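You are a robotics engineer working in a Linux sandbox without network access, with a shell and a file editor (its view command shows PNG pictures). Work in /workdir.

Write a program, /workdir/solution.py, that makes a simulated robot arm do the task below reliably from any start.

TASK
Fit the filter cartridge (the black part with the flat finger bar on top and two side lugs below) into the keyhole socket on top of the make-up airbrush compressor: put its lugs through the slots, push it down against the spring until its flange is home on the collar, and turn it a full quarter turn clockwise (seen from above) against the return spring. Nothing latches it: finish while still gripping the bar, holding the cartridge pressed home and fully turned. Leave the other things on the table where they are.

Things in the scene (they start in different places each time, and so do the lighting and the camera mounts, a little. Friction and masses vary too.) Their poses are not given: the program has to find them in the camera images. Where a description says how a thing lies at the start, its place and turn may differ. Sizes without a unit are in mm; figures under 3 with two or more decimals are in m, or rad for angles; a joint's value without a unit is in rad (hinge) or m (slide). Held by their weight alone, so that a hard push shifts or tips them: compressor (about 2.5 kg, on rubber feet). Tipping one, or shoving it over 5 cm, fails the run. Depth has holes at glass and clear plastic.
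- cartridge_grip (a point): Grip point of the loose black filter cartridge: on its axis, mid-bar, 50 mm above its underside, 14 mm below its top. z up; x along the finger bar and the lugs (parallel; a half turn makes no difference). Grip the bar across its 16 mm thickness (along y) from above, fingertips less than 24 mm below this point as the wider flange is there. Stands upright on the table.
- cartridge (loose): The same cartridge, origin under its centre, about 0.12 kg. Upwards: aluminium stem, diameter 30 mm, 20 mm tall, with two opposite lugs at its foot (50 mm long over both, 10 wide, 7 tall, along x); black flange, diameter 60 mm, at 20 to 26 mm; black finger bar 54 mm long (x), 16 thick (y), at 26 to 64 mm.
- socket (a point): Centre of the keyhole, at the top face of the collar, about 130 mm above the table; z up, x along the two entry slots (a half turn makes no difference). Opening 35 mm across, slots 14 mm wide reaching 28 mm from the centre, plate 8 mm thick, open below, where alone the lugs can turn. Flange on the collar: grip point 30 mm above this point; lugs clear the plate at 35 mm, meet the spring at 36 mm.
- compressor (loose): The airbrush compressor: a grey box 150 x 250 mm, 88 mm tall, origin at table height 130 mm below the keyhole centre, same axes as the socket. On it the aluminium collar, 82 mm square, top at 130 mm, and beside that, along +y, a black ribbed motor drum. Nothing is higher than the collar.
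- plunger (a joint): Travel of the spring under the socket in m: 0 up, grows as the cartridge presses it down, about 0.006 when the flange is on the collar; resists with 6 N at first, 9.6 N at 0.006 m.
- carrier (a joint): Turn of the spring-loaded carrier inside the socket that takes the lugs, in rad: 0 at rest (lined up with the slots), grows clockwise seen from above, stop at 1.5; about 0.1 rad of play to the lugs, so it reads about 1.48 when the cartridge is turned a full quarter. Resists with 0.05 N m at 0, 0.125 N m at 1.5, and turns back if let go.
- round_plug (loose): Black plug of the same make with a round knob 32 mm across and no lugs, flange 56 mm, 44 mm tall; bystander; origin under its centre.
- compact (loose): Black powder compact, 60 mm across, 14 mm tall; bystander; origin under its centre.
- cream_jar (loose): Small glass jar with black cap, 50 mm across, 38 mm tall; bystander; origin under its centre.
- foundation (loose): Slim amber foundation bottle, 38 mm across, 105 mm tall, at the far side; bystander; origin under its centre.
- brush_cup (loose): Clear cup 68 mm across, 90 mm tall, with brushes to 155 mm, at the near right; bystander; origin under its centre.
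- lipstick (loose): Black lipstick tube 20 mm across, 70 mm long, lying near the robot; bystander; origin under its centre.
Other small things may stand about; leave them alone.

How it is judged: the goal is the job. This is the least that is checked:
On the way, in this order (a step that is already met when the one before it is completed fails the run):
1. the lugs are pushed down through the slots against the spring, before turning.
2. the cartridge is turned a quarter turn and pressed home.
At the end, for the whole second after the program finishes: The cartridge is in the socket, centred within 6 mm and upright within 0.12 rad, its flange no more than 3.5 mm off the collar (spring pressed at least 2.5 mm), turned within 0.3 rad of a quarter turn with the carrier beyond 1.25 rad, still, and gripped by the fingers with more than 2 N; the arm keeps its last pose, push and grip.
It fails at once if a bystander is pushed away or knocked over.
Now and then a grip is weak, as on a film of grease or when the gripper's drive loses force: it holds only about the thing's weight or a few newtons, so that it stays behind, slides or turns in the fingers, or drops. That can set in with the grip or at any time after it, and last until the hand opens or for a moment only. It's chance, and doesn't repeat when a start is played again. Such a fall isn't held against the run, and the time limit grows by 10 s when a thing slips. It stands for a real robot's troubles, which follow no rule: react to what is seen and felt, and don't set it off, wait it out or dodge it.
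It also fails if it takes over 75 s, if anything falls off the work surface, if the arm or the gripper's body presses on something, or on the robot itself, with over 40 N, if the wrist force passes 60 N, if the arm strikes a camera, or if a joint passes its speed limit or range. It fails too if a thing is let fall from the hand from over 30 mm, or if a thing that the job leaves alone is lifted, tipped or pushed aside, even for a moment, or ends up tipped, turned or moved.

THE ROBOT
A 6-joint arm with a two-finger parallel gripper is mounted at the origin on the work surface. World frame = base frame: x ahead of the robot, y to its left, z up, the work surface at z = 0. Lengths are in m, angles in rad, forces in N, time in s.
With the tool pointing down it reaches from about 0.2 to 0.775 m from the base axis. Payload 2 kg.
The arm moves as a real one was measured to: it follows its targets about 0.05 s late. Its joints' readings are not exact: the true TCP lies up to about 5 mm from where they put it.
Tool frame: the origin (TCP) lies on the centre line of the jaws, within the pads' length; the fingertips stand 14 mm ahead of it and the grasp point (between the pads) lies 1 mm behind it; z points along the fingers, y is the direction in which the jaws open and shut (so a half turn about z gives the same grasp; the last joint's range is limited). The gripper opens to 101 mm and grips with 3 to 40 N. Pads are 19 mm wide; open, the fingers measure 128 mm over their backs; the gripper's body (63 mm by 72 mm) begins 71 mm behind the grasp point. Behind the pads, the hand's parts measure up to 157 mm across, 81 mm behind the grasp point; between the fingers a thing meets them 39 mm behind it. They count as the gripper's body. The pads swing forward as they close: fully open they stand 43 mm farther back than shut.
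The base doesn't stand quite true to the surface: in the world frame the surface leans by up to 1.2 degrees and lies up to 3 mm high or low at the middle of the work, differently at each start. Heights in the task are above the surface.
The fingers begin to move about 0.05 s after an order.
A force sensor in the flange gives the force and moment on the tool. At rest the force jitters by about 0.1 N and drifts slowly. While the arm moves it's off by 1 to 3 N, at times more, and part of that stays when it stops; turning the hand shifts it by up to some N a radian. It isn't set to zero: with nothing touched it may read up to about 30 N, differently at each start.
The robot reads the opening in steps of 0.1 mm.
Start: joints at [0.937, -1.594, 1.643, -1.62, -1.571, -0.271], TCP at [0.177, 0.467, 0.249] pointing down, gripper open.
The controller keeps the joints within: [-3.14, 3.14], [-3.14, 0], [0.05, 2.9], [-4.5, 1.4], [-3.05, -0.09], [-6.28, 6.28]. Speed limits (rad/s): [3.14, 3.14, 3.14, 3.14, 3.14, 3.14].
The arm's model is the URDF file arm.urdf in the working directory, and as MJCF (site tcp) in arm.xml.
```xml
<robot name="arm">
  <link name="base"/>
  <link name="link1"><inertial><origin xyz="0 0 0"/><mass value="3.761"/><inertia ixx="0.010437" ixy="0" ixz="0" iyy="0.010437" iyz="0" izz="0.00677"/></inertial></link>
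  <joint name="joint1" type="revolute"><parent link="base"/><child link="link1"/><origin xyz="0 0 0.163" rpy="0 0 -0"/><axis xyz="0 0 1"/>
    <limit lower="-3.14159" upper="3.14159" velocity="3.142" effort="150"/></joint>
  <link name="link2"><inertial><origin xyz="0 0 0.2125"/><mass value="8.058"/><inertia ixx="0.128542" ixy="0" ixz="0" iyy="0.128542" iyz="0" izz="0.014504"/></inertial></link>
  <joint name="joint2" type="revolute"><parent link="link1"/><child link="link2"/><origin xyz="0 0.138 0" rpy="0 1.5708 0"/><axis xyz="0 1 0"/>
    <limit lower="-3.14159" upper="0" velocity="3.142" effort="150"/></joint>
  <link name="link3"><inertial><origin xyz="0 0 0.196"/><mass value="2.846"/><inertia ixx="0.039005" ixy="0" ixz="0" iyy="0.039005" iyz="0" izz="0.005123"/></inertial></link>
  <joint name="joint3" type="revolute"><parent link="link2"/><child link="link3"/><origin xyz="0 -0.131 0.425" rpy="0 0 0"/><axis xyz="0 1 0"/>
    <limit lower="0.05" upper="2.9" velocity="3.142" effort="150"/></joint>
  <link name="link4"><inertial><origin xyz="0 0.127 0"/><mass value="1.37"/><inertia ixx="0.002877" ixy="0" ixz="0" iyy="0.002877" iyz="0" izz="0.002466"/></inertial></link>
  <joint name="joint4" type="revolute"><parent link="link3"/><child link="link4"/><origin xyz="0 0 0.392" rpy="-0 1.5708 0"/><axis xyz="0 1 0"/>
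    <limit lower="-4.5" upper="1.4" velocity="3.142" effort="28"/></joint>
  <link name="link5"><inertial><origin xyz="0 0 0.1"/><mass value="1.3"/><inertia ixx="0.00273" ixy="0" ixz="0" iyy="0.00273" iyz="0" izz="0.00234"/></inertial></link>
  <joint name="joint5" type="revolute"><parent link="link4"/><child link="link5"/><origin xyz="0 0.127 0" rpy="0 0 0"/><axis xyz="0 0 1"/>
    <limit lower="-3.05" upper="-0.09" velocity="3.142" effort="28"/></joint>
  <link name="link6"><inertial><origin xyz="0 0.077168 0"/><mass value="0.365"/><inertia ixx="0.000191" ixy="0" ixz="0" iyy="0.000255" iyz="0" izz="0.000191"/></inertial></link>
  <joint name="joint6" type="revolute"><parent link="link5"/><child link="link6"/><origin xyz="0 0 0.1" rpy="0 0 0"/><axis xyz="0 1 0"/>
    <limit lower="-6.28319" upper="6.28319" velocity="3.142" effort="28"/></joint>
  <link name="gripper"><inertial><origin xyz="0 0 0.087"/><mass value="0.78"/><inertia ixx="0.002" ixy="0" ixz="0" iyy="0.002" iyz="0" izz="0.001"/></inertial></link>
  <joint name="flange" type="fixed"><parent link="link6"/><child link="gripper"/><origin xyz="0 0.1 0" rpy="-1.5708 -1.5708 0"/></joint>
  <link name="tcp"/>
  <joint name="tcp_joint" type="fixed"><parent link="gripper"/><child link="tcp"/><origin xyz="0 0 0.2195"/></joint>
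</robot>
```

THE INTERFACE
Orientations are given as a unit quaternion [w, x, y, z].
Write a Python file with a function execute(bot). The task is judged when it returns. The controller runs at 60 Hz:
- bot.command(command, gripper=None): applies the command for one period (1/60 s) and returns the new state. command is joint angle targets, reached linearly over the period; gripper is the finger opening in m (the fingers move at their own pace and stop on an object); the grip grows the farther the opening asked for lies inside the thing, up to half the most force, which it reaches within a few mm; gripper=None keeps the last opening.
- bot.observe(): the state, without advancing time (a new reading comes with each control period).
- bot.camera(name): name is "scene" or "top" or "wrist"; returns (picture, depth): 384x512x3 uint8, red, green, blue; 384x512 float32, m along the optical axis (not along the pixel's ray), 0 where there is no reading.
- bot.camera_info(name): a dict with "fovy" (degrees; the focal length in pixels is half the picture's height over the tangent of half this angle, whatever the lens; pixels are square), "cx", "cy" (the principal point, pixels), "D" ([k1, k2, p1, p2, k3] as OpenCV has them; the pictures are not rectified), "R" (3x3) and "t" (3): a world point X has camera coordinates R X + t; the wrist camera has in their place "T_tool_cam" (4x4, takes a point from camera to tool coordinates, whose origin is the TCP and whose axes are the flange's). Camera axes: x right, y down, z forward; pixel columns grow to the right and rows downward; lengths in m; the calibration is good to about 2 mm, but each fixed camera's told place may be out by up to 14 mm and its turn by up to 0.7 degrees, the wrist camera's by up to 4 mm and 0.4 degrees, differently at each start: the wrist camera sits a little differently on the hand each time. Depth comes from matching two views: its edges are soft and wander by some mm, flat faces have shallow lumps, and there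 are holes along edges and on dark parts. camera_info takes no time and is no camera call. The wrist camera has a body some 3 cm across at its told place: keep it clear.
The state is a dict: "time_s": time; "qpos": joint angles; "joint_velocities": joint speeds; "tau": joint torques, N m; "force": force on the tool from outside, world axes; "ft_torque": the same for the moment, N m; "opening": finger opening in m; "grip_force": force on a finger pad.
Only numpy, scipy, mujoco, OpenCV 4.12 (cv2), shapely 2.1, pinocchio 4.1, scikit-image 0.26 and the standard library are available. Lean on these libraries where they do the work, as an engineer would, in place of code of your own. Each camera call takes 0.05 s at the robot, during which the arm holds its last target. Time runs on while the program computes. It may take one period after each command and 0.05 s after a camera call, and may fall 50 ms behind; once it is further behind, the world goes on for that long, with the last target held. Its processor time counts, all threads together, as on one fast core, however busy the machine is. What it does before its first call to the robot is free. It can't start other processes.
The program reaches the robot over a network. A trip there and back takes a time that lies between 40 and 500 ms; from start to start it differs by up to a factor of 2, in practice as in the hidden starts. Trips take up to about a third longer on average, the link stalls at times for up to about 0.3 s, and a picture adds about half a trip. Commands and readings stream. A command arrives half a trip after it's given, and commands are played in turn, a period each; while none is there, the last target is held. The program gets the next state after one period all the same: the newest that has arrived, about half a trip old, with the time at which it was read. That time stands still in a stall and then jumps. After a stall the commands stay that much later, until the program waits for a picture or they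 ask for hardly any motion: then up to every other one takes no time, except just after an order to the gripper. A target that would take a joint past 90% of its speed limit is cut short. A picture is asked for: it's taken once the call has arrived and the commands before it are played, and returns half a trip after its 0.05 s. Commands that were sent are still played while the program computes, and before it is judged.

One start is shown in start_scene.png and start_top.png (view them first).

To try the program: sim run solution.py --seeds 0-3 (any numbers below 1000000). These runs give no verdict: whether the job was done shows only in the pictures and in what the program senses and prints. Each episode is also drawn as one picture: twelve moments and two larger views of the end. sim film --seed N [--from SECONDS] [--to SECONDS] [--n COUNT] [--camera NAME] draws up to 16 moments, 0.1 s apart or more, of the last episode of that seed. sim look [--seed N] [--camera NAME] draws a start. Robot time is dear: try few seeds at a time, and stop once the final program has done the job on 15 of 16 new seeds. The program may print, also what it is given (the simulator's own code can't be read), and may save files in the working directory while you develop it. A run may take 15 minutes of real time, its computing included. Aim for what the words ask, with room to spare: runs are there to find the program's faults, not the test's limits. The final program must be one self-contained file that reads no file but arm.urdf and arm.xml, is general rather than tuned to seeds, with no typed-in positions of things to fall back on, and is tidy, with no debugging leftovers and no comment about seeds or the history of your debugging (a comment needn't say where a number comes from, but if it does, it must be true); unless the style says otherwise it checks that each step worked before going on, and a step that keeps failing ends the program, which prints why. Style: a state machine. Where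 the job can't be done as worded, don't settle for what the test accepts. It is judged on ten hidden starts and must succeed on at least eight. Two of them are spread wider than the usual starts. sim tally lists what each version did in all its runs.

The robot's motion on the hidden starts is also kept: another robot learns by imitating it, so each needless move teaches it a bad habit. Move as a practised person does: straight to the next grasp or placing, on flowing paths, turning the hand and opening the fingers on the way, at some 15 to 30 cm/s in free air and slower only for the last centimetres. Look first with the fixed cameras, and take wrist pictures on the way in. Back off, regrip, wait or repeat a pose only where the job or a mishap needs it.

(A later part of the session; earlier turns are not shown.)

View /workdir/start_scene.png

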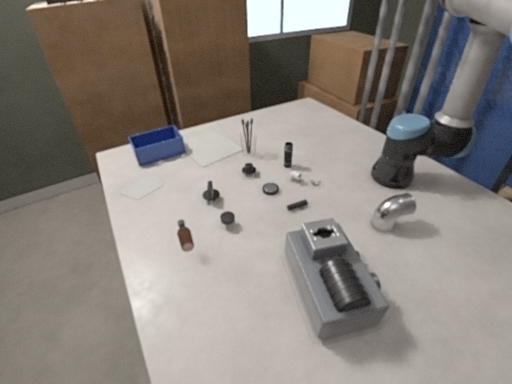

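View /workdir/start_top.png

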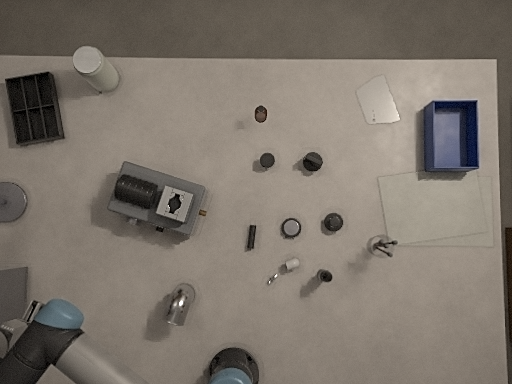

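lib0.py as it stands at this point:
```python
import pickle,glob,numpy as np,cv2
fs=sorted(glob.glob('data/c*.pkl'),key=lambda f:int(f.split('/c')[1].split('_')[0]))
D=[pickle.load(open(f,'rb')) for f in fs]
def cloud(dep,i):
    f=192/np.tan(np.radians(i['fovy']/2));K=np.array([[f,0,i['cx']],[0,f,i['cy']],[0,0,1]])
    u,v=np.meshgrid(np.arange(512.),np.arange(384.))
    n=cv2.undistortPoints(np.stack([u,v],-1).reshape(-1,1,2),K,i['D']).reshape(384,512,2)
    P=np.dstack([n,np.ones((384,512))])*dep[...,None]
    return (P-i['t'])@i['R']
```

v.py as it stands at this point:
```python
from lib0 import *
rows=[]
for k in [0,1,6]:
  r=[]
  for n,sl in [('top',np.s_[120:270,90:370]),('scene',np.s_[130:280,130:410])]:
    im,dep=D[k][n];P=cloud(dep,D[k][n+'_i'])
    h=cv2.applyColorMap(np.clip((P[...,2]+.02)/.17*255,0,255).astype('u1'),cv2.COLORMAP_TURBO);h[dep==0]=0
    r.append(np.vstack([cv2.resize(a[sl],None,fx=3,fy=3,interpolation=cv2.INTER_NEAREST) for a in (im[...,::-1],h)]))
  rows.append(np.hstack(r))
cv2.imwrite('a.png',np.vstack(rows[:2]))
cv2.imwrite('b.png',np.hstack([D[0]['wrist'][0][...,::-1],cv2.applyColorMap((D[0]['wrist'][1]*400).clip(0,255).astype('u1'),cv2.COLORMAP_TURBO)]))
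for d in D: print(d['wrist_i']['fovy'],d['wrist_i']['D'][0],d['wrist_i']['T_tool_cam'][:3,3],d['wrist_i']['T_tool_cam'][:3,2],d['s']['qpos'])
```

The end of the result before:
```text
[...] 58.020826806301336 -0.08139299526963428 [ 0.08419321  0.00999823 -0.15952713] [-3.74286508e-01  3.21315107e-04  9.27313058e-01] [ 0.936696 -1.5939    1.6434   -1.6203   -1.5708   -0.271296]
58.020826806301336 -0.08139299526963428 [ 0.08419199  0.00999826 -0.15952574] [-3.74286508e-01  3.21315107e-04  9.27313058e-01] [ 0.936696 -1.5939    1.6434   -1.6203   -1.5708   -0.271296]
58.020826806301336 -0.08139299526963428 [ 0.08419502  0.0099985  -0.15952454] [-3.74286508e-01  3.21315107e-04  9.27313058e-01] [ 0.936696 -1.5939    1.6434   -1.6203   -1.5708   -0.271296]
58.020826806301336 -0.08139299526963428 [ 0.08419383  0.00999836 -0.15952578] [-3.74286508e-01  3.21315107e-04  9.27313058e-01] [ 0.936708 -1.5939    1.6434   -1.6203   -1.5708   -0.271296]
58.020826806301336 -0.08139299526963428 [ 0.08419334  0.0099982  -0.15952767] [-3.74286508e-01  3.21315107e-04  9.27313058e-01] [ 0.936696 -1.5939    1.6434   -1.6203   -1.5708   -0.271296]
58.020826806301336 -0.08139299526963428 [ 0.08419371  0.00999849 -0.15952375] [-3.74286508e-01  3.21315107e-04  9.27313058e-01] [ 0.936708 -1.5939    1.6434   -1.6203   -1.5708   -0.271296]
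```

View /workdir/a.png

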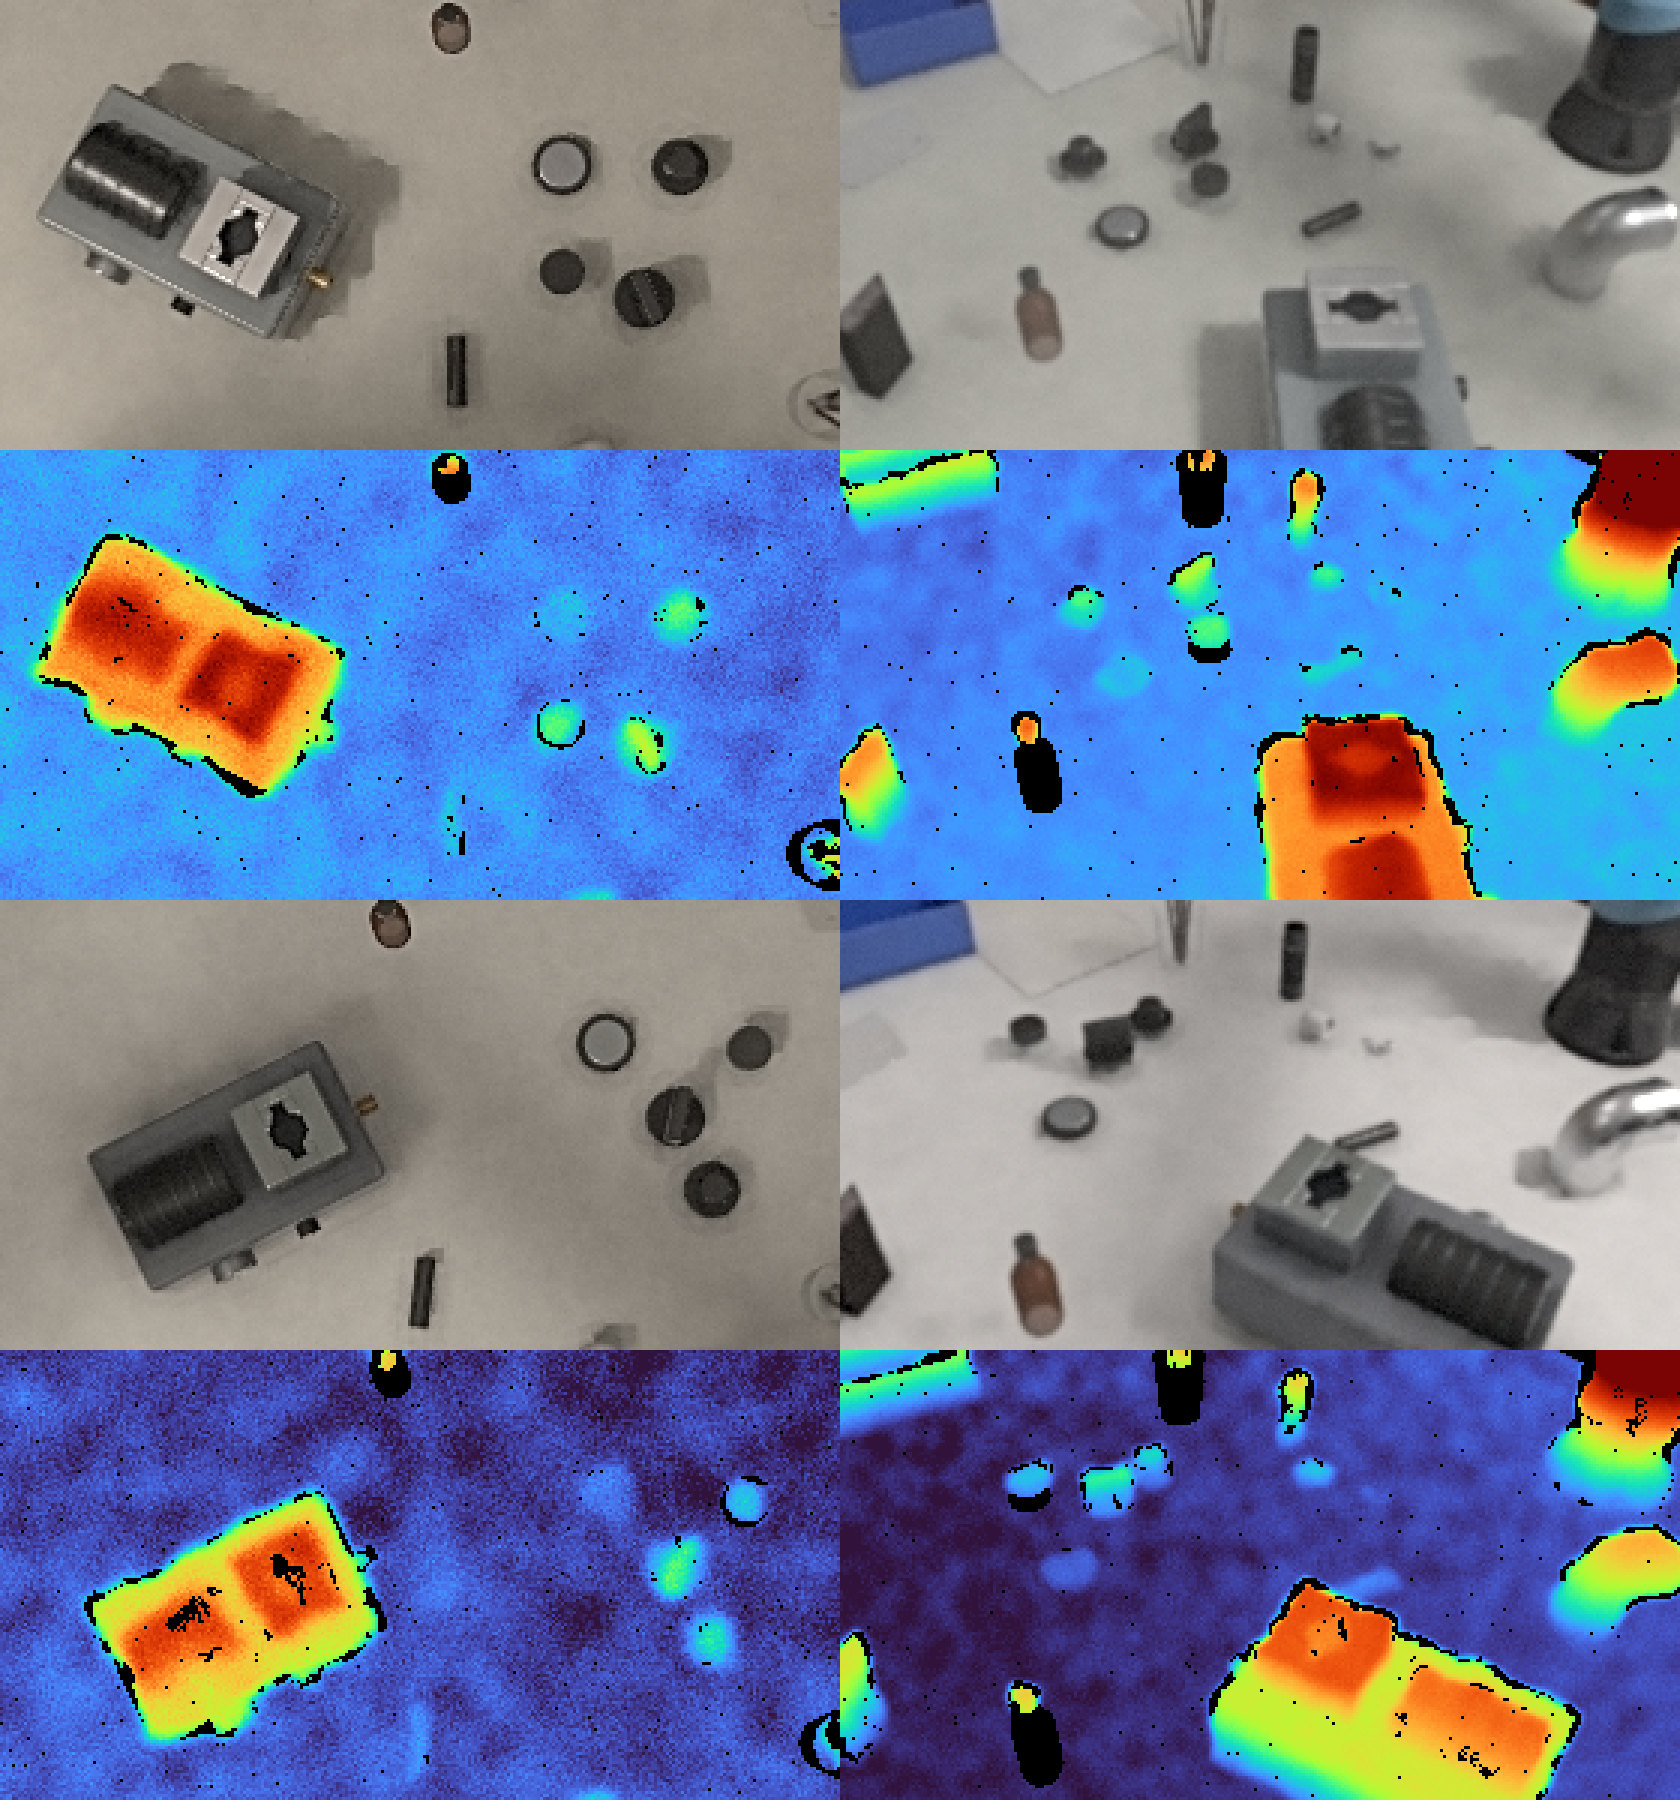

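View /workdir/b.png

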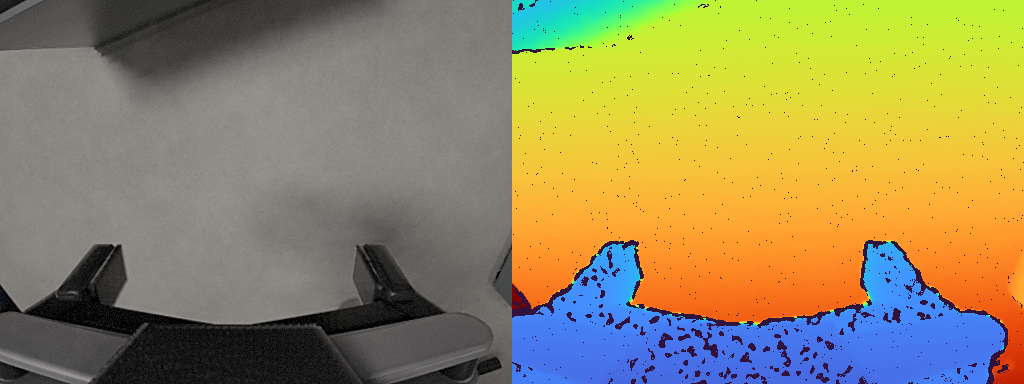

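```bash
cd /workdir; mkdir -p parts; cat > parts/a_head.py <<'E'
"""Fit the filter cartridge into the compressor's keyhole socket and hold it turned.

The top camera finds both parts roughly. The wrist camera measures the cartridge before
the grasp, and then the keyhole and the held cartridge in one picture, so that most of its
mounting error cancels. Insertion and turn are guided by the wrist force.
"""
import os
from dataclasses import dataclass

import cv2
import mujoco
import numpy as np
from scipy import ndimage
from scipy.interpolate import BSpline
from scipy.optimize import least_squares
from scipy.spatial.transform import Rotation

cv2.setNumThreads(1)

DT = 1 / 60
UP = np.array([0.0, 0.0, 1.0])

# Cartridge: heights above its underside.
FLANGE_RADIUS, FLANGE_BOTTOM, FLANGE_TOP = 0.030, 0.020, 0.026
BAR_LENGTH, BAR_THICKNESS, BAR_TOP = 0.054, 0.016, 0.064

# Compressor.
BOX_SIZE, BOX_TOP = (0.150, 0.250), 0.088
COLLAR_SIDE, COLLAR_TOP = 0.082, 0.130
HOLE_RADIUS, SLOT_WIDTH, SLOT_REACH = 0.0175, 0.014, 0.028


# ---------------------------------------------------------------- geometry

def pose(position=(0, 0, 0), rotvec=(0, 0, 0)):
    T = np.eye(4)
    T[:3, :3] = cv2.Rodrigues(np.array(rotvec, float))[0]
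    T[:3, 3] = position
    return T


def upright(position, yaw):
    return pose(position, (0, 0, yaw))


def apply(T, points):
    return np.asarray(points) @ T[:3, :3].T + T[:3, 3]


def yaw_of(T):
    return np.arctan2(T[1, 0], T[0, 0])


def nearest_half_turn(angle, reference):
    """The angle, give or take half turns, that lies closest to the reference."""
    return reference + (angle - reference + np.pi / 2) % np.pi - np.pi / 2


def fit_surface(points):
    """Frame of the dominant near-level plane; its origin lies on the base axis."""
    A = np.c_[points[:, :2], np.ones(len(points))]
    plane = np.array([0, 0, np.median(points[:, 2])])
    for band in (0.03, 0.015, 0.008, 0.005):
        near = np.abs(A @ plane - points[:, 2]) < band
        plane = np.linalg.lstsq(A[near], points[near, 2], rcond=None)[0]
    return pose((0, 0, plane[2]), (plane[1], -plane[0], 0))


# ---------------------------------------------------------------- cameras

class Lens:
    """A camera's projection, lens distortion included."""

    def __init__(self, info, shape=(384, 512)):
        focal = shape[0] / 2 / np.tan(np.radians(info["fovy"]) / 2)
        self.K = np.array([[focal, 0, info["cx"]], [0, focal, info["cy"]], [0, 0, 1]])
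        self.D = np.asarray(info["D"], float)
        pixels = np.indices(shape, np.float32)[::-1].reshape(2, -1).T
        flat = cv2.undistortPoints(pixels[:, None].copy(), self.K, self.D)
        self.rays = np.dstack([flat.reshape(*shape, 2), np.ones(shape, np.float32)])

    def project(self, points):
        zero = np.zeros(3)
        return cv2.projectPoints(np.ascontiguousarray(points, float), zero, zero, self.K, self.D)[0][:, 0]


class View:
    """One picture with its depth, and the camera's pose in the frame that is worked in."""

    def __init__(self, lens, picture, depth, camera):
        self.lens, self.depth, self.camera = lens, depth, camera
        self.gray = cv2.cvtColor(picture, cv2.COLOR_RGB2GRAY).astype(np.float32)
        self.valid = depth > 0

    def cloud(self):
        return apply(self.camera, self.lens.rays * self.depth[..., None])

    def project(self, points):
        return self.lens.project(apply(np.linalg.inv(self.camera), points))

    def on_level(self, mask, height):
        """Where the rays of the masked pixels meet a level plane."""
        rays = self.lens.rays[mask] @ self.camera[:3, :3].T
        eye = self.camera[:3, 3]
        return eye + rays * ((height - eye[2]) / rays[:, 2:])

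E
cat > parts/b_top.py <<'E'

# ---------------------------------------------------------------- finding things roughly

def in_reach(points):
    radius = np.hypot(points[..., 0], points[..., 1])
    return (points[..., 0] > 0.1) & (radius > 0.18) & (radius < 0.85)


def blobs(mask, least):
    count, labels, stats, _ = cv2.connectedComponentsWithStats(mask.astype(np.uint8), connectivity=4)
    return [labels == k for k in range(1, count) if stats[k, cv2.CC_STAT_AREA] >= least]


def long_axis(points):
    """Direction of greatest spread in the plane, and the spreads along and across it."""
    spread, axes = np.linalg.eigh(np.cov(points[:, :2].T))
    return np.arctan2(axes[1, 1], axes[0, 1]), np.sqrt(np.abs(spread[::-1]))


def find_socket(view, cloud):
    """Rough pose of the keyhole: the bright raised square on the big box. None if not seen."""
    height = cloud[..., 2]
    raised = view.valid & in_reach(cloud) & (height > 0.7 * BOX_TOP) & (height < COLLAR_TOP + 0.02)
    raised = cv2.morphologyEx(raised.astype(np.uint8), cv2.MORPH_CLOSE, np.ones((3, 3)))
    boxes = []
    for blob in blobs(cv2.morphologyEx(raised, cv2.MORPH_OPEN, np.ones((7, 7))), 500):
        blob &= view.valid
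        _, size, _ = cv2.minAreaRect(cloud[blob][:, :2].astype(np.float32))
        boxes.append((np.abs(np.sort(size) - BOX_SIZE).sum(), blob))
    if not boxes or min(error for error, _ in boxes) > 0.1:
        return None
    box = min(boxes, key=lambda entry: entry[0])[1]
    high = box & (height > (BOX_TOP + COLLAR_TOP) / 2)
    if high.sum() < 100:
        return None
    along, _ = long_axis(cloud[high])
    axis = np.array([np.cos(along), np.sin(along)])
    offset = (cloud[..., :2] - cloud[box][:, :2].mean(0)) @ axis
    ends = (high & (offset > 0.02), high & (offset < -0.02))
    collar_end = max(ends, key=lambda end: np.median(view.gray[end]) if end.any() else 0)
    centre = cloud[collar_end][:, :2].mean(0)
    for _ in range(3):
        collar = high & (np.linalg.norm(cloud[..., :2] - centre, axis=-1) < 0.6 * COLLAR_SIDE)
        centre = cloud[collar][:, :2].mean(0)
    return upright((*centre, COLLAR_TOP), along + np.pi / 2)


def find_cartridges(view, cloud, base=0.0):
    """Rough poses of dark discs with a ridge of the bar's height, the likeliest first."""
    height = cloud[..., 2] - base
    surface = view.valid & in_reach(cloud) & (np.abs(height) < 0.01)
    if surface.sum() < 100:
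        return []
    lit = cv2.resize(view.gray, None, fx=0.25, fy=0.25, interpolation=cv2.INTER_AREA)
    lit = cv2.resize(cv2.morphologyEx(lit, cv2.MORPH_CLOSE, np.ones((11, 11))), view.gray.shape[::-1])
    dark = cv2.morphologyEx((view.gray < 0.62 * lit).astype(np.uint8), cv2.MORPH_CLOSE, np.ones((3, 3)))
    ridges = view.valid & in_reach(cloud) & (dark > 0) & (height > 0.042)
    found = []
    for ridge in blobs(cv2.morphologyEx(ridges.astype(np.uint8), cv2.MORPH_CLOSE, np.ones((3, 3))), 15):
        points = cloud[ridge & view.valid]
        top = np.percentile(points[:, 2], 85) - base
        yaw, (length, width) = long_axis(points)
        centre = points[:, :2].mean(0)
        ring = np.linspace(0, 2 * np.pi, 24, endpoint=False)
        shares = []
        for radius in (FLANGE_RADIUS - 0.007, FLANGE_RADIUS + 0.012):
            rim = np.c_[centre + radius * np.c_[np.cos(ring), np.sin(ring)], np.full(24, base + FLANGE_TOP)]
            shares.append(ndimage.map_coordinates(dark, view.project(rim).T[::-1], order=0).mean())
        misfit = np.linalg.norm([(top - BAR_TOP + 0.003) / 0.006, (length - 0.0145) / 0.003,
                                 (width - 0.0065) / 0.003, (1 - shares[0]) / 0.25, shares[1] / 0.3])
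        found.append((misfit, upright((*centre, base), yaw), (top,length,width,*shares)))
    return sorted(found, key=lambda entry: entry[0])

E
cat > v.py <<'E'
from lib0 import D
import time
exec(open('parts/a_head.py').read()+open('parts/b_top.py').read())
np.set_printoptions(precision=4,suppress=True)
ims=[]
for d in D:
    i=d['top_i'];L=Lens(i);T=np.eye(4);T[:3,:3]=i['R'];T[:3,3]=i['t']
    t=time.process_time()
    v=View(L,*d['top'],np.linalg.inv(T));c=v.cloud();S=fit_surface(c[v.valid&in_reach(c)][::7])
    v.camera=np.linalg.inv(S)@v.camera;c=v.cloud()
    s=find_socket(v,c);cs=find_cartridges(v,c)
    print('t',round(time.process_time()-t,3),S[:3,2],S[2,3].round(4),'sock',s[:2,3],np.degrees(nearest_half_turn(yaw_of(s),0)).round())
    for m,p,e in cs[:3]:print('   ',round(m,1),p[:2,3],np.degrees(yaw_of(p)).round(),np.array(e))
    im=cv2.resize(d['top'][0][...,::-1],None,fx=2,fy=2)
    for P,z in((s,0),(cs[0][1],.064)):
        a=(v.project(apply(P,[[-.04,0,z],[.04,0,z],[0,-.01,z],[0,.01,z]]))*2+.5).round().astype(int)
        cv2.line(im,a[0],a[1],(0,0,255));cv2.line(im,a[2],a[3],(0,0,255))
    ims.append(im[230:530,120:760])
cv2.imwrite('a.png',np.vstack([np.hstack(ims[i*3:i*3+3]) for i in range(4)]))
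m=mujoco.MjModel.from_xml_path('arm.xml');dd=mujoco.MjData(m);dd.qpos=D[0]['s']['qpos'];mujoco.mj_forward(m,dd);print(dd.site_xmat.reshape(3,3))
E
OMP_NUM_THREADS=1 python v.py
```

View /workdir/a.png

```text
t 0.058 [ 0.0036 -0.0131  0.9999] 0.0127 sock [0.5344 0.1523] -27.0
    0.7 [ 0.4797 -0.2193] -151.0 [0.0615 0.0126 0.0059 1.     0.    ]
    3.7 [ 0.6077 -0.2583] 100.0 [0.0465 0.0064 0.0044 1.     0.    ]
    3.8 [0.6661 0.2463] 64.0 [0.0728 0.0174 0.0021 0.4167 0.4583]
t 0.048 [ 0.019  -0.0094  0.9998] 0.0032 sock [0.5257 0.142 ] 27.0
    0.5 [ 0.5391 -0.23  ] 154.0 [0.0585 0.014  0.0069 1.     0.    ]
    3.1 [ 0.468  -0.2633] -160.0 [0.049  0.0073 0.0057 1.     0.    ]
    4.0 [ 0.8451 -0.0673] 84.0 [0.0678 0.0059 0.0018 0.5417 0.2083]
t 0.044 [-0.0105 -0.0151  0.9998] 0.0099 sock [0.6262 0.1276] -23.0
    1.0 [ 0.59   -0.1264] 134.0 [0.0578 0.0134 0.0052 1.     0.1667]
    3.9 [0.5674 0.1829] 70.0 [0.0676 0.0108 0.0036 0.1667 0.2083]
    4.1 [ 0.3084 -0.2512] 141.0 [0.059  0.0077 0.0021 0.25   0.0417]
t 0.042 [-0.0168  0.0019  0.9999] -0.0068 sock [0.441  0.1947] 3.0
    1.5 [0.2116 0.5906] -166.0 [0.0572 0.0144 0.005  0.75   0.25  ]
    2.0 [ 0.4078 -0.2499] -147.0 [0.0508 0.0116 0.005  1.     0.0417]
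    4.6 [ 0.6502 -0.1731] 126.0 [0.0455 0.0057 0.003  0.4583 0.1667]
t 0.041 [0.0162 0.0038 0.9999] 0.0039 sock [0.6452 0.093 ] -23.0
    1.0 [ 0.6086 -0.2013] -176.0 [0.0558 0.0145 0.0047 1.     0.    ]
    4.7 [ 0.2673 -0.2703] 143.0 [0.0507 0.0058 0.0025 0.25   0.    ]
    4.9 [ 0.2807 -0.2485] 137.0 [0.0497 0.0046 0.0025 0.2917 0.    ]
t 0.04 [-0.001  -0.0162  0.9999] -0.0007 sock [0.5743 0.2005] -13.0
    1.7 [ 0.5374 -0.3418] -158.0 [0.0522 0.0132 0.0043 1.     0.    ]
    3.3 [ 0.6087 -0.1233] 62.0 [0.0476 0.0076 0.0051 0.7917 0.0833]
    3.8 [0.6806 0.3591] 93.0 [0.0725 0.0169 0.006  0.2917 0.4167]
t 0.043 [0.0151 0.0051 0.9999] 0.0105 sock [0.5004 0.2289] -4.0
    0.9 [ 0.5658 -0.066 ] 108.0 [0.0571 0.0125 0.0062 1.     0.    ]
    5.3 [0.43   0.3601] 106.0 [0.0769 0.007  0.0035 0.0833 0.    ]
    5.4 [0.4907 0.1619] 139.0 [0.0659 0.0046 0.0028 0.     0.25  ]
t 0.04 [-0.0178 -0.015   0.9997] 0.0005 sock [0.4755 0.1541] -17.0
    1.3 [ 0.4193 -0.2453] 153.0 [0.0552 0.0141 0.0045 1.     0.125 ]
    4.7 [0.4262 0.279 ] 78.0 [0.0809 0.0173 0.0052 0.25   0.2917]
    4.8 [ 0.6037 -0.1747] 84.0 [0.0437 0.0044 0.0033 0.625  0.    ]
t 0.039 [0.0084 0.0027 1.    ] 0.0057 sock [0.4291 0.3281] 21.0
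    1.0 [ 0.4402 -0.2623] 98.0 [0.0576 0.014  0.0046 1.     0.125 ]
    3.5 [ 0.2956 -0.2561] 159.0 [0.0567 0.0079 0.0033 0.4167 0.125 ]
    5.4 [0.3123 0.4282] 152.0 [0.0755 0.0056 0.0024 0.125  0.    ]
t 0.042 [0.0136 0.0096 0.9999] -0.0043 sock [0.5263 0.1129] 16.0
    1.2 [ 0.522  -0.1711] 114.0 [0.0561 0.0126 0.0051 0.875  0.    ]
    4.7 [0.4449 0.1209] 91.0 [0.0697 0.0063 0.0036 0.1667 0.2083]
    4.9 [0.4259 0.199 ] 101.0 [0.0792 0.0145 0.0028 0.0833 0.0417]
t 0.042 [ 0.0175 -0.0175  0.9997] 0.0142 sock [0.6217 0.2102] -19.0
    1.6 [ 0.3767 -0.3451] -177.0 [0.0568 0.0103 0.0063 1.     0.    ]
    4.0 [ 0.4827 -0.1046] 166.0 [0.0471 0.0054 0.0045 0.75   0.    ]
    4.1 [0.6474 0.1395] 156.0 [0.0753 0.0131 0.0023 0.2917 0.3333]
t 0.042 [-0.0011  0.0087  1.    ] 0.0003 sock [0.5865 0.0994] -29.0
    2.5 [ 0.3612 -0.2721] -170.0 [0.0516 0.0101 0.0039 0.875  0.2083]
    4.6 [ 0.5987 -0.1139] 53.0 [0.0467 0.0045 0.0027 0.5833 0.1667]
    5.2 [ 0.8361 -0.089 ] 81.0 [0.0891 0.0123 0.0043 0.5    0.1667]
[[ 0.3549  0.9349  0.    ]
 [ 0.9349 -0.3549 -0.    ]
 [-0.      0.     -1.    ]]
```

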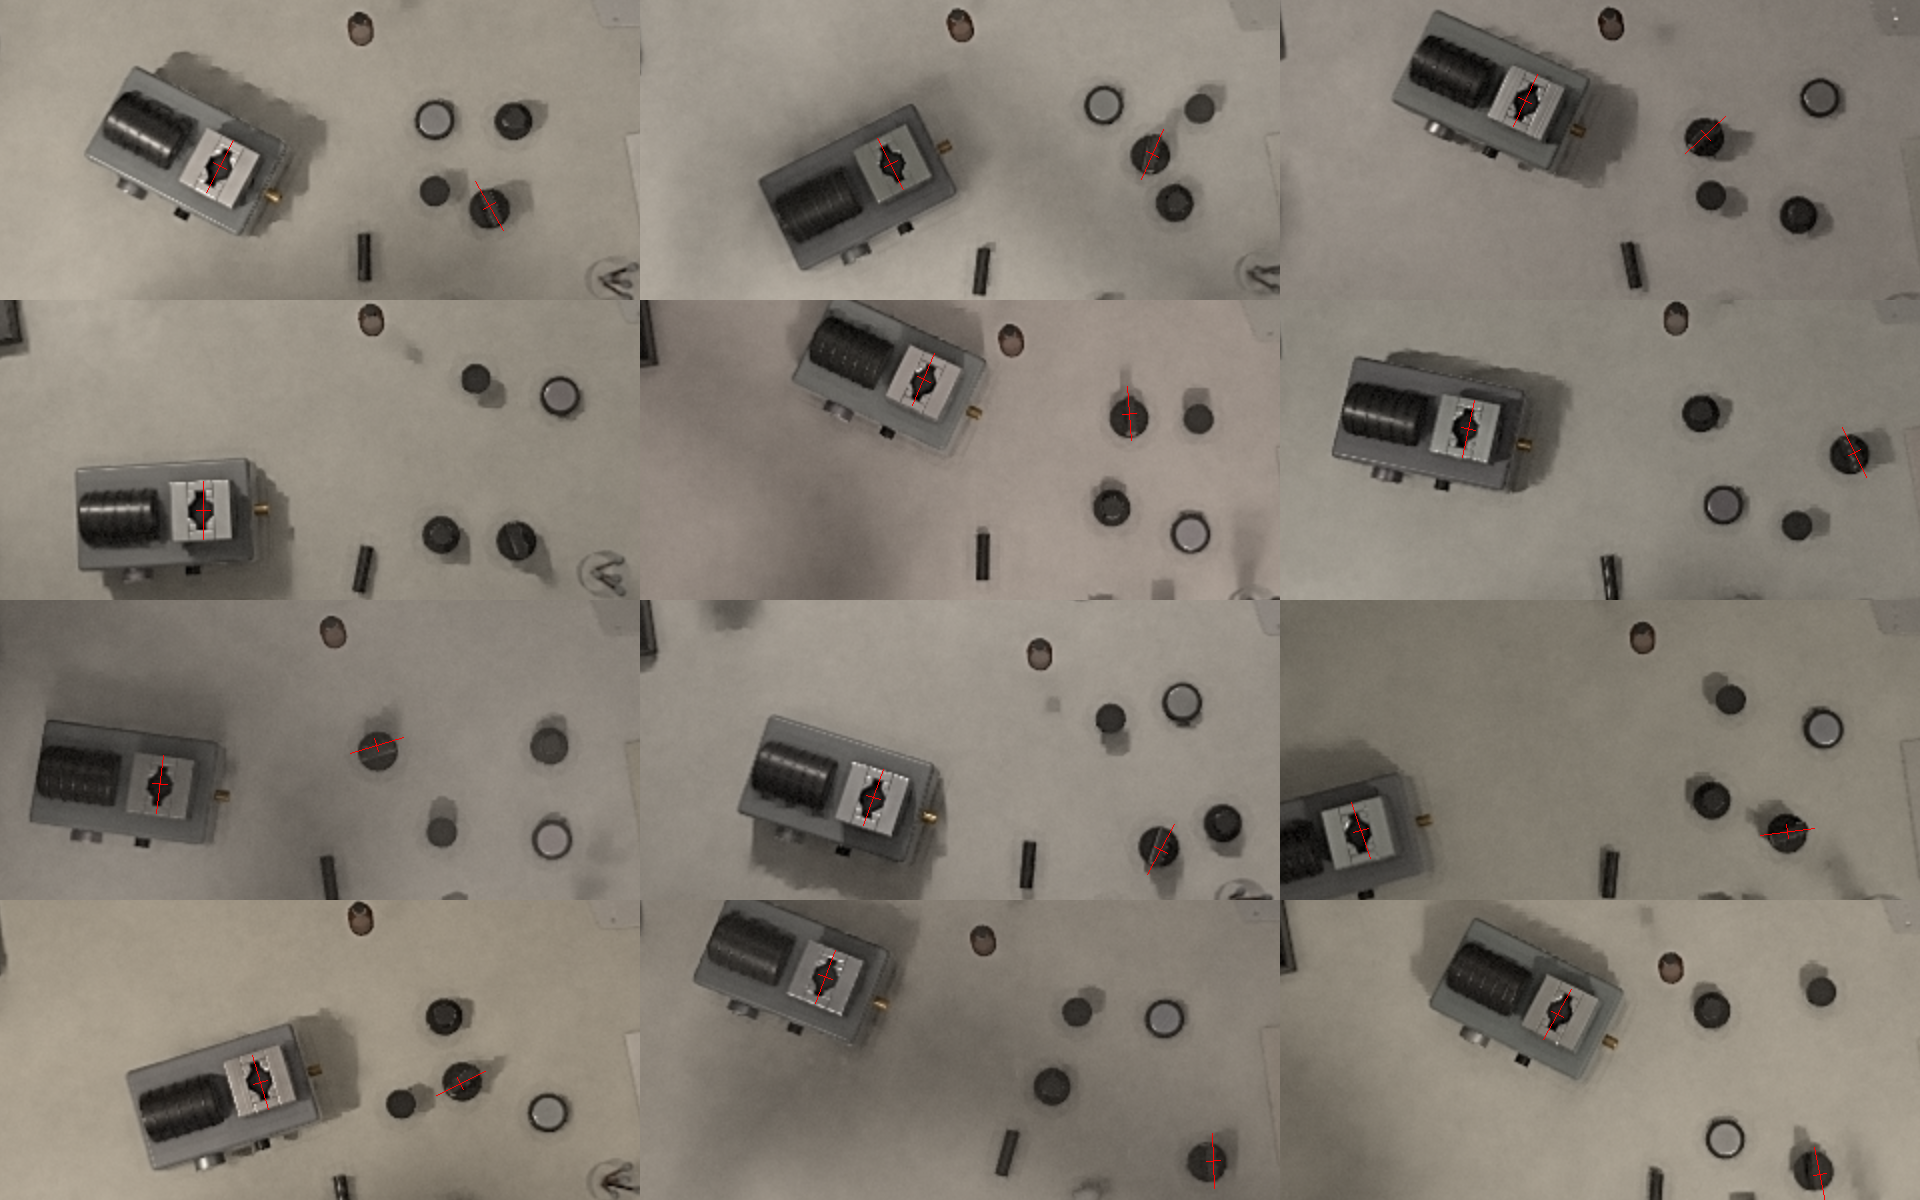

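```bash
cd /workdir; cat > parts/d_arm.py <<'E'

# ---------------------------------------------------------------- the arm

POINTING_DOWN = pose(rotvec=(np.pi, 0, 0))


def hand_frame(hand):
    """Frame of a hand pose (x, y, z, yaw, tilt x, tilt y): at the TCP, x as the tool's, z up."""
    return pose(hand[:3], (hand[4], hand[5], 0)) @ pose(rotvec=(0, 0, hand[3]))


def hand_at(frame, yaw_near):
    """The hand pose that has this frame, give or take half turns about its z."""
    tilt = np.cross(UP, frame[:3, 2])
    tilt *= np.arccos(np.clip(frame[2, 2], -1, 1)) / max(np.linalg.norm(tilt), 1e-12)
    yaw = yaw_of(pose(rotvec=-tilt) @ frame)
    return np.r_[frame[:3, 3], nearest_half_turn(yaw, yaw_near), tilt[:2]]


def raised(hand, height):
    return hand + np.r_[height * hand_frame(hand)[:3, 2], 0, 0, 0]


def timed_path(corners, speed=FREE_SPEED, last=(0.0, FREE_SPEED), stop=True):
    """Hand poses, one per period, on a smooth curve from the first corner to the last.

    The corners between are rounded off. The final stretch, last = (length, speed), is slower.
    """
    degree = min(3, len(corners) - 1)
    knots = np.r_[[0] * degree, np.linspace(0, 1, len(corners) - degree + 1), [1] * degree]
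    curve = BSpline(knots, np.array(corners), degree)(np.linspace(0, 1, 400))
    steps = np.linalg.norm(np.diff(curve, axis=0) * [1, 1, 1, *[TURN_LEVER] * 3], axis=1) + 1e-9
    along = np.r_[0, np.cumsum(steps)]
    to_go = along[-1] - along
    limit = np.minimum(speed, np.sqrt(last[1] ** 2 + 2 * ACCELERATION * np.maximum(to_go - last[0], 0)))
    limit = np.minimum(limit, np.sqrt(2 * ACCELERATION * np.minimum(along, to_go)))
    times = np.r_[0, np.cumsum(2 * steps / (limit[1:] + limit[:-1]))]
    ticks = np.arange(-SMOOTHING // 2, times[-1] / DT + SMOOTHING // 2 + 1) * DT
    path = np.column_stack([np.interp(ticks, times, column) for column in curve.T])
    return ndimage.uniform_filter1d(path, SMOOTHING + 1, axis=0, mode="nearest")


class Arm:
    """Cartesian commands, readings and pictures."""

    def __init__(self, bot):
        self.model = mujoco.MjModel.from_xml_path("arm.xml")
        self.data = mujoco.MjData(self.model)
        self.bot = bot
        self.lenses = {name: Lens(bot.camera_info(name)) for name in ("top", "wrist")}
        self.state = bot.observe()
        self.history = [self.state]
        self.joints = np.array(self.state["qpos"])
        start = self.frame(self.joints)
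        self.hand = hand_at(start, yaw_of(start))
        self.opening = self.state["opening"]
        self.wrist_mount = POINTING_DOWN @ bot.camera_info("wrist")["T_tool_cam"]

    def frame(self, joints):
        self.data.qpos[:] = joints
        mujoco.mj_kinematics(self.model, self.data)
        T = np.eye(4)
        T[:3, :3], T[:3, 3] = self.data.site_xmat[0].reshape(3, 3), self.data.site_xpos[0]
        return T @ POINTING_DOWN

    def solve(self, hand):
        goal, joints, jacobian = hand_frame(hand), self.joints.copy(), np.zeros((6, 6))
        for _ in range(3):
            now = self.frame(joints)
            mujoco.mj_comPos(self.model, self.data)
            mujoco.mj_jacSite(self.model, self.data, jacobian[:3], jacobian[3:], 0)
            turn = Rotation.from_matrix(goal[:3, :3] @ now[:3, :3].T).as_rotvec()
            error = np.r_[goal[:3, 3] - now[:3, 3], turn]
            joints += np.linalg.solve(jacobian.T @ jacobian + 1e-5 * np.eye(6), jacobian.T @ error)
        return joints

    def step(self, hand=None, opening=None):
        if hand is not None:
            self.hand, self.joints = np.array(hand), self.solve(hand)
        if opening is not None:
            self.opening = opening
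        self.state = self.bot.command(self.joints, opening)
        if self.state["time_s"] > self.history[-1]["time_s"]:
            self.history.append(self.state)

    def follow(self, path, opening=None, until=lambda: False):
        for k, hand in enumerate(path):
            self.step(hand, opening if k == 0 else None)
            if until():
                return False
        return True

    def look(self, name):
        picture, depth = self.bot.camera(name)
        self.state = self.bot.observe()
        if name == "wrist":
            camera = self.frame(self.joints) @ self.wrist_mount
        else:
            info = self.bot.camera_info(name)
            camera = np.linalg.inv(np.block([[info["R"], info["t"][:, None]], [np.zeros(3), 1]]))
        return View(self.lenses[name], picture, depth, camera)

E
cat > parts/log.py <<'E'

import pickle as _pk, time as _tm
class _Log:
    def __init__(s,bot): s.b=bot; s.L=[]; s.P=[]; s.q=None; s.g=None
    def command(s,q,gripper=None):
        st=s.b.command(q,gripper); s.q=np.array(q); s.g=gripper if gripper is not None else s.g; s.L.append((s.q,s.g,st)); return st
    def observe(s): return s.b.observe()
    def camera_info(s,n): return s.b.camera_info(n)
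    def camera(s,n):
        r=s.b.camera(n); s.P.append(dict(name=n,pic=r[0],depth=r[1],info=s.b.camera_info(n),q=s.q,state=s.b.observe(),k=len(s.L))); return r
_ex=execute
def execute(bot):
    l=_Log(bot); key='%.3f'%l.observe()['force'][0]
    try: _ex(l)
    finally:
        _pk.dump((l.L,l.P),open('logs/last_%s.pkl'%key,'wb')); print('LOG',key)
E
cat > parts/e_exp.py <<'E'
def execute(bot):
    np.set_printoptions(precision=4,suppress=True)
    arm=Arm(bot)
    v=arm.look('top');c=v.cloud();S=fit_surface(c[v.valid&in_reach(c)][::7])
    v.camera=np.linalg.inv(S)@v.camera;c=v.cloud()
    sock=find_socket(v,c);cart=[p for m,p,e in find_cartridges(v,c) if np.linalg.norm(p[:2,3]-arm.hand[:2])>.2][0]
    ys=nearest_half_turn(yaw_of(sock),0)
    h=hand_at(cart,(arm.hand[3]+ys)/2);h[2]=.16
    mid=.3*arm.hand+.7*h;mid[2]=.25
    arm.follow(timed_path([arm.hand,mid,h]),0.045)
    for _ in range(4):arm.step()
    v=arm.look('wrist');c=v.cloud();S=fit_surface(c[v.valid&(np.abs(c[...,2])<.03)][::7])
    print('surf',S[:3,2],apply(S,cart[:3,3]))
    v.camera=np.linalg.inv(S)@v.camera;c=v.cloud()
    cs=find_cartridges(v,c);print([(round(m,1),p[:2,3],np.array(e)) for m,p,e in cs[:3]])
    c2=S@cs[0][1];shift=c2[:2,3]-cart[:2,3];print('shift',shift,np.degrees(nearest_half_turn(yaw_of(c2)-yaw_of(cart),0)))
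    g=raised(hand_at(c2,h[3]),.050)
    arm.follow(timed_path([arm.hand,raised(g,.06),raised(g,.04),g],last=(.02,.06)))
    for _ in range(4):arm.step()
    arm.look('wrist')
    arm.step(opening=0.0)
    for _ in range(70):arm.step()
    arm.look('wrist')
    sock[:2,3]+=shift;sock[2,3]=0.13
    t=raised(hand_at(pose((0,0,0))@sock,g[3]),.05+.06);t[4:]=g[4:]
    d=t[:2]-g[:2];t[:2]-=.05*d/np.linalg.norm(d)
    a=g.copy();a[2]=t[2]
    arm.follow(timed_path([g,raised(g,.08),a,t]))
    for _ in range(4):arm.step()
    arm.look('wrist')
    for _ in range(20):arm.step()
    arm.look('wrist')
E
cat > mk.sh <<'E'
cd /workdir; cat parts/a_head.py <(echo "FREE_SPEED=.3;TURN_LEVER=.17;ACCELERATION=.7;SMOOTHING=8") parts/b_top.py parts/d_arm.py parts/e_exp.py parts/log.py > dev.py
E
cat > run.sh <<'E'
# run.sh prog tag seeds... : keeps each log under logs/<tag><seed>.pkl
p=$1; tag=$2; shift; shift; mkdir -p logs
for s in "$@"; do ( sim run $p --seeds $s-$s > logs/$tag$s.txt 2>&1; k=$(grep -oP 'LOG \K\S+' logs/$tag$s.txt); [ -n "$k" ] && mv logs/last_$k.pkl logs/$tag$s.pkl ) ; cat logs/$tag$s.txt; done
E
bash mk.sh; time bash run.sh dev.py e 0 1 6; ls pics
```

```text
seed 0: ran (12.43 s, 0.07 s of it while the program computed)
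  peaks (forces smoothed over 0.04 s; joint_speed as a share of its limit): {'wrist_N': 3.64, 'joint_speed': 0.41}
  printed:
    surf [-0.0012 -0.0091  1.    ] [ 0.4797 -0.2193  0.0057]
    [(np.float64(1.1), array([ 0.4681, -0.2316]), array([0.0641, 0.0153, 0.0043, 0.875 , 0.    ])), (np.float64(3.7), array([ 0.6034, -0.2687]), array([0.0447, 0.0069, 0.006 , 1.    , 0.    ])), (np.float64(9.2), array([ 0.3802, -0.4031]), array([0.1044, 0.0021, 0.0018, 0.0833, 0.0833]))]
    shift [-0.0116 -0.0123] -4.875060251598043
    LOG 3.998
seed 0 drawn, picture: /workdir/pics/film_13_0.png
1 run
seed 1: stopped at 6.02 s: the force at the wrist passed 60 N (6.02 s, 0.06 s of it while the program computed)
  peaks (forces smoothed over 0.04 s; joint_speed as a share of its limit): {'wrist_N': 64.21, 'joint_speed': 0.27}
  printed:
    surf [0.0107 0.0025 0.9999] [ 0.539  -0.23    0.0039]
    [(np.float64(4.2), array([0.4598, 0.1066]), array([0.064 , 0.0083, 0.0026, 0.1667, 0.0417])), (np.float64(5.1), array([ 0.5358, -0.2485]), array([0.064 , 0.0045, 0.0037, 0.0833, 0.0833])), (np.float64(5.2), array([ 0.3029, -0.2599]), array([0.0869, 0.0091, 0.0065, 0.4583, 0.25  ]))]
    shift [-0.0793  0.3366] -21.11285918028892
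    LOG 1.032
seed 1 drawn, picture: /workdir/pics/film_14_1.png
1 run
seed 6: ran (11.54 s, 0.05 s of it while the program computed)
  peaks (forces smoothed over 0.04 s; joint_speed as a share of its limit): {'wrist_N': 3.98, 'joint_speed': 0.32}
  printed:
    surf [ 0.0087 -0.0013  1.    ] [ 0.5658 -0.066   0.0083]
    [(np.float64(1.8), array([ 0.5718, -0.0668]), array([0.064 , 0.0153, 0.0049, 0.5833, 0.    ])), (np.float64(7.1), array([0.7389, 0.0017]), array([0.095 , 0.0041, 0.0017, 0.5417, 0.1667])), (np.float64(26.6), array([ 0.5412, -0.0673]), array([0.218 , 0.0071, 0.0046, 0.0833, 0.25  ]))]
    shift [ 0.006  -0.0009] -5.748721671215843
    LOG -3.764
seed 6 drawn, picture: /workdir/pics/film_15_6.png
1 run
film_13_0.png
film_14_1.png
film_15_6.png

real	0m37.497s
user	0m0.084s
sys	0m0.010s
```

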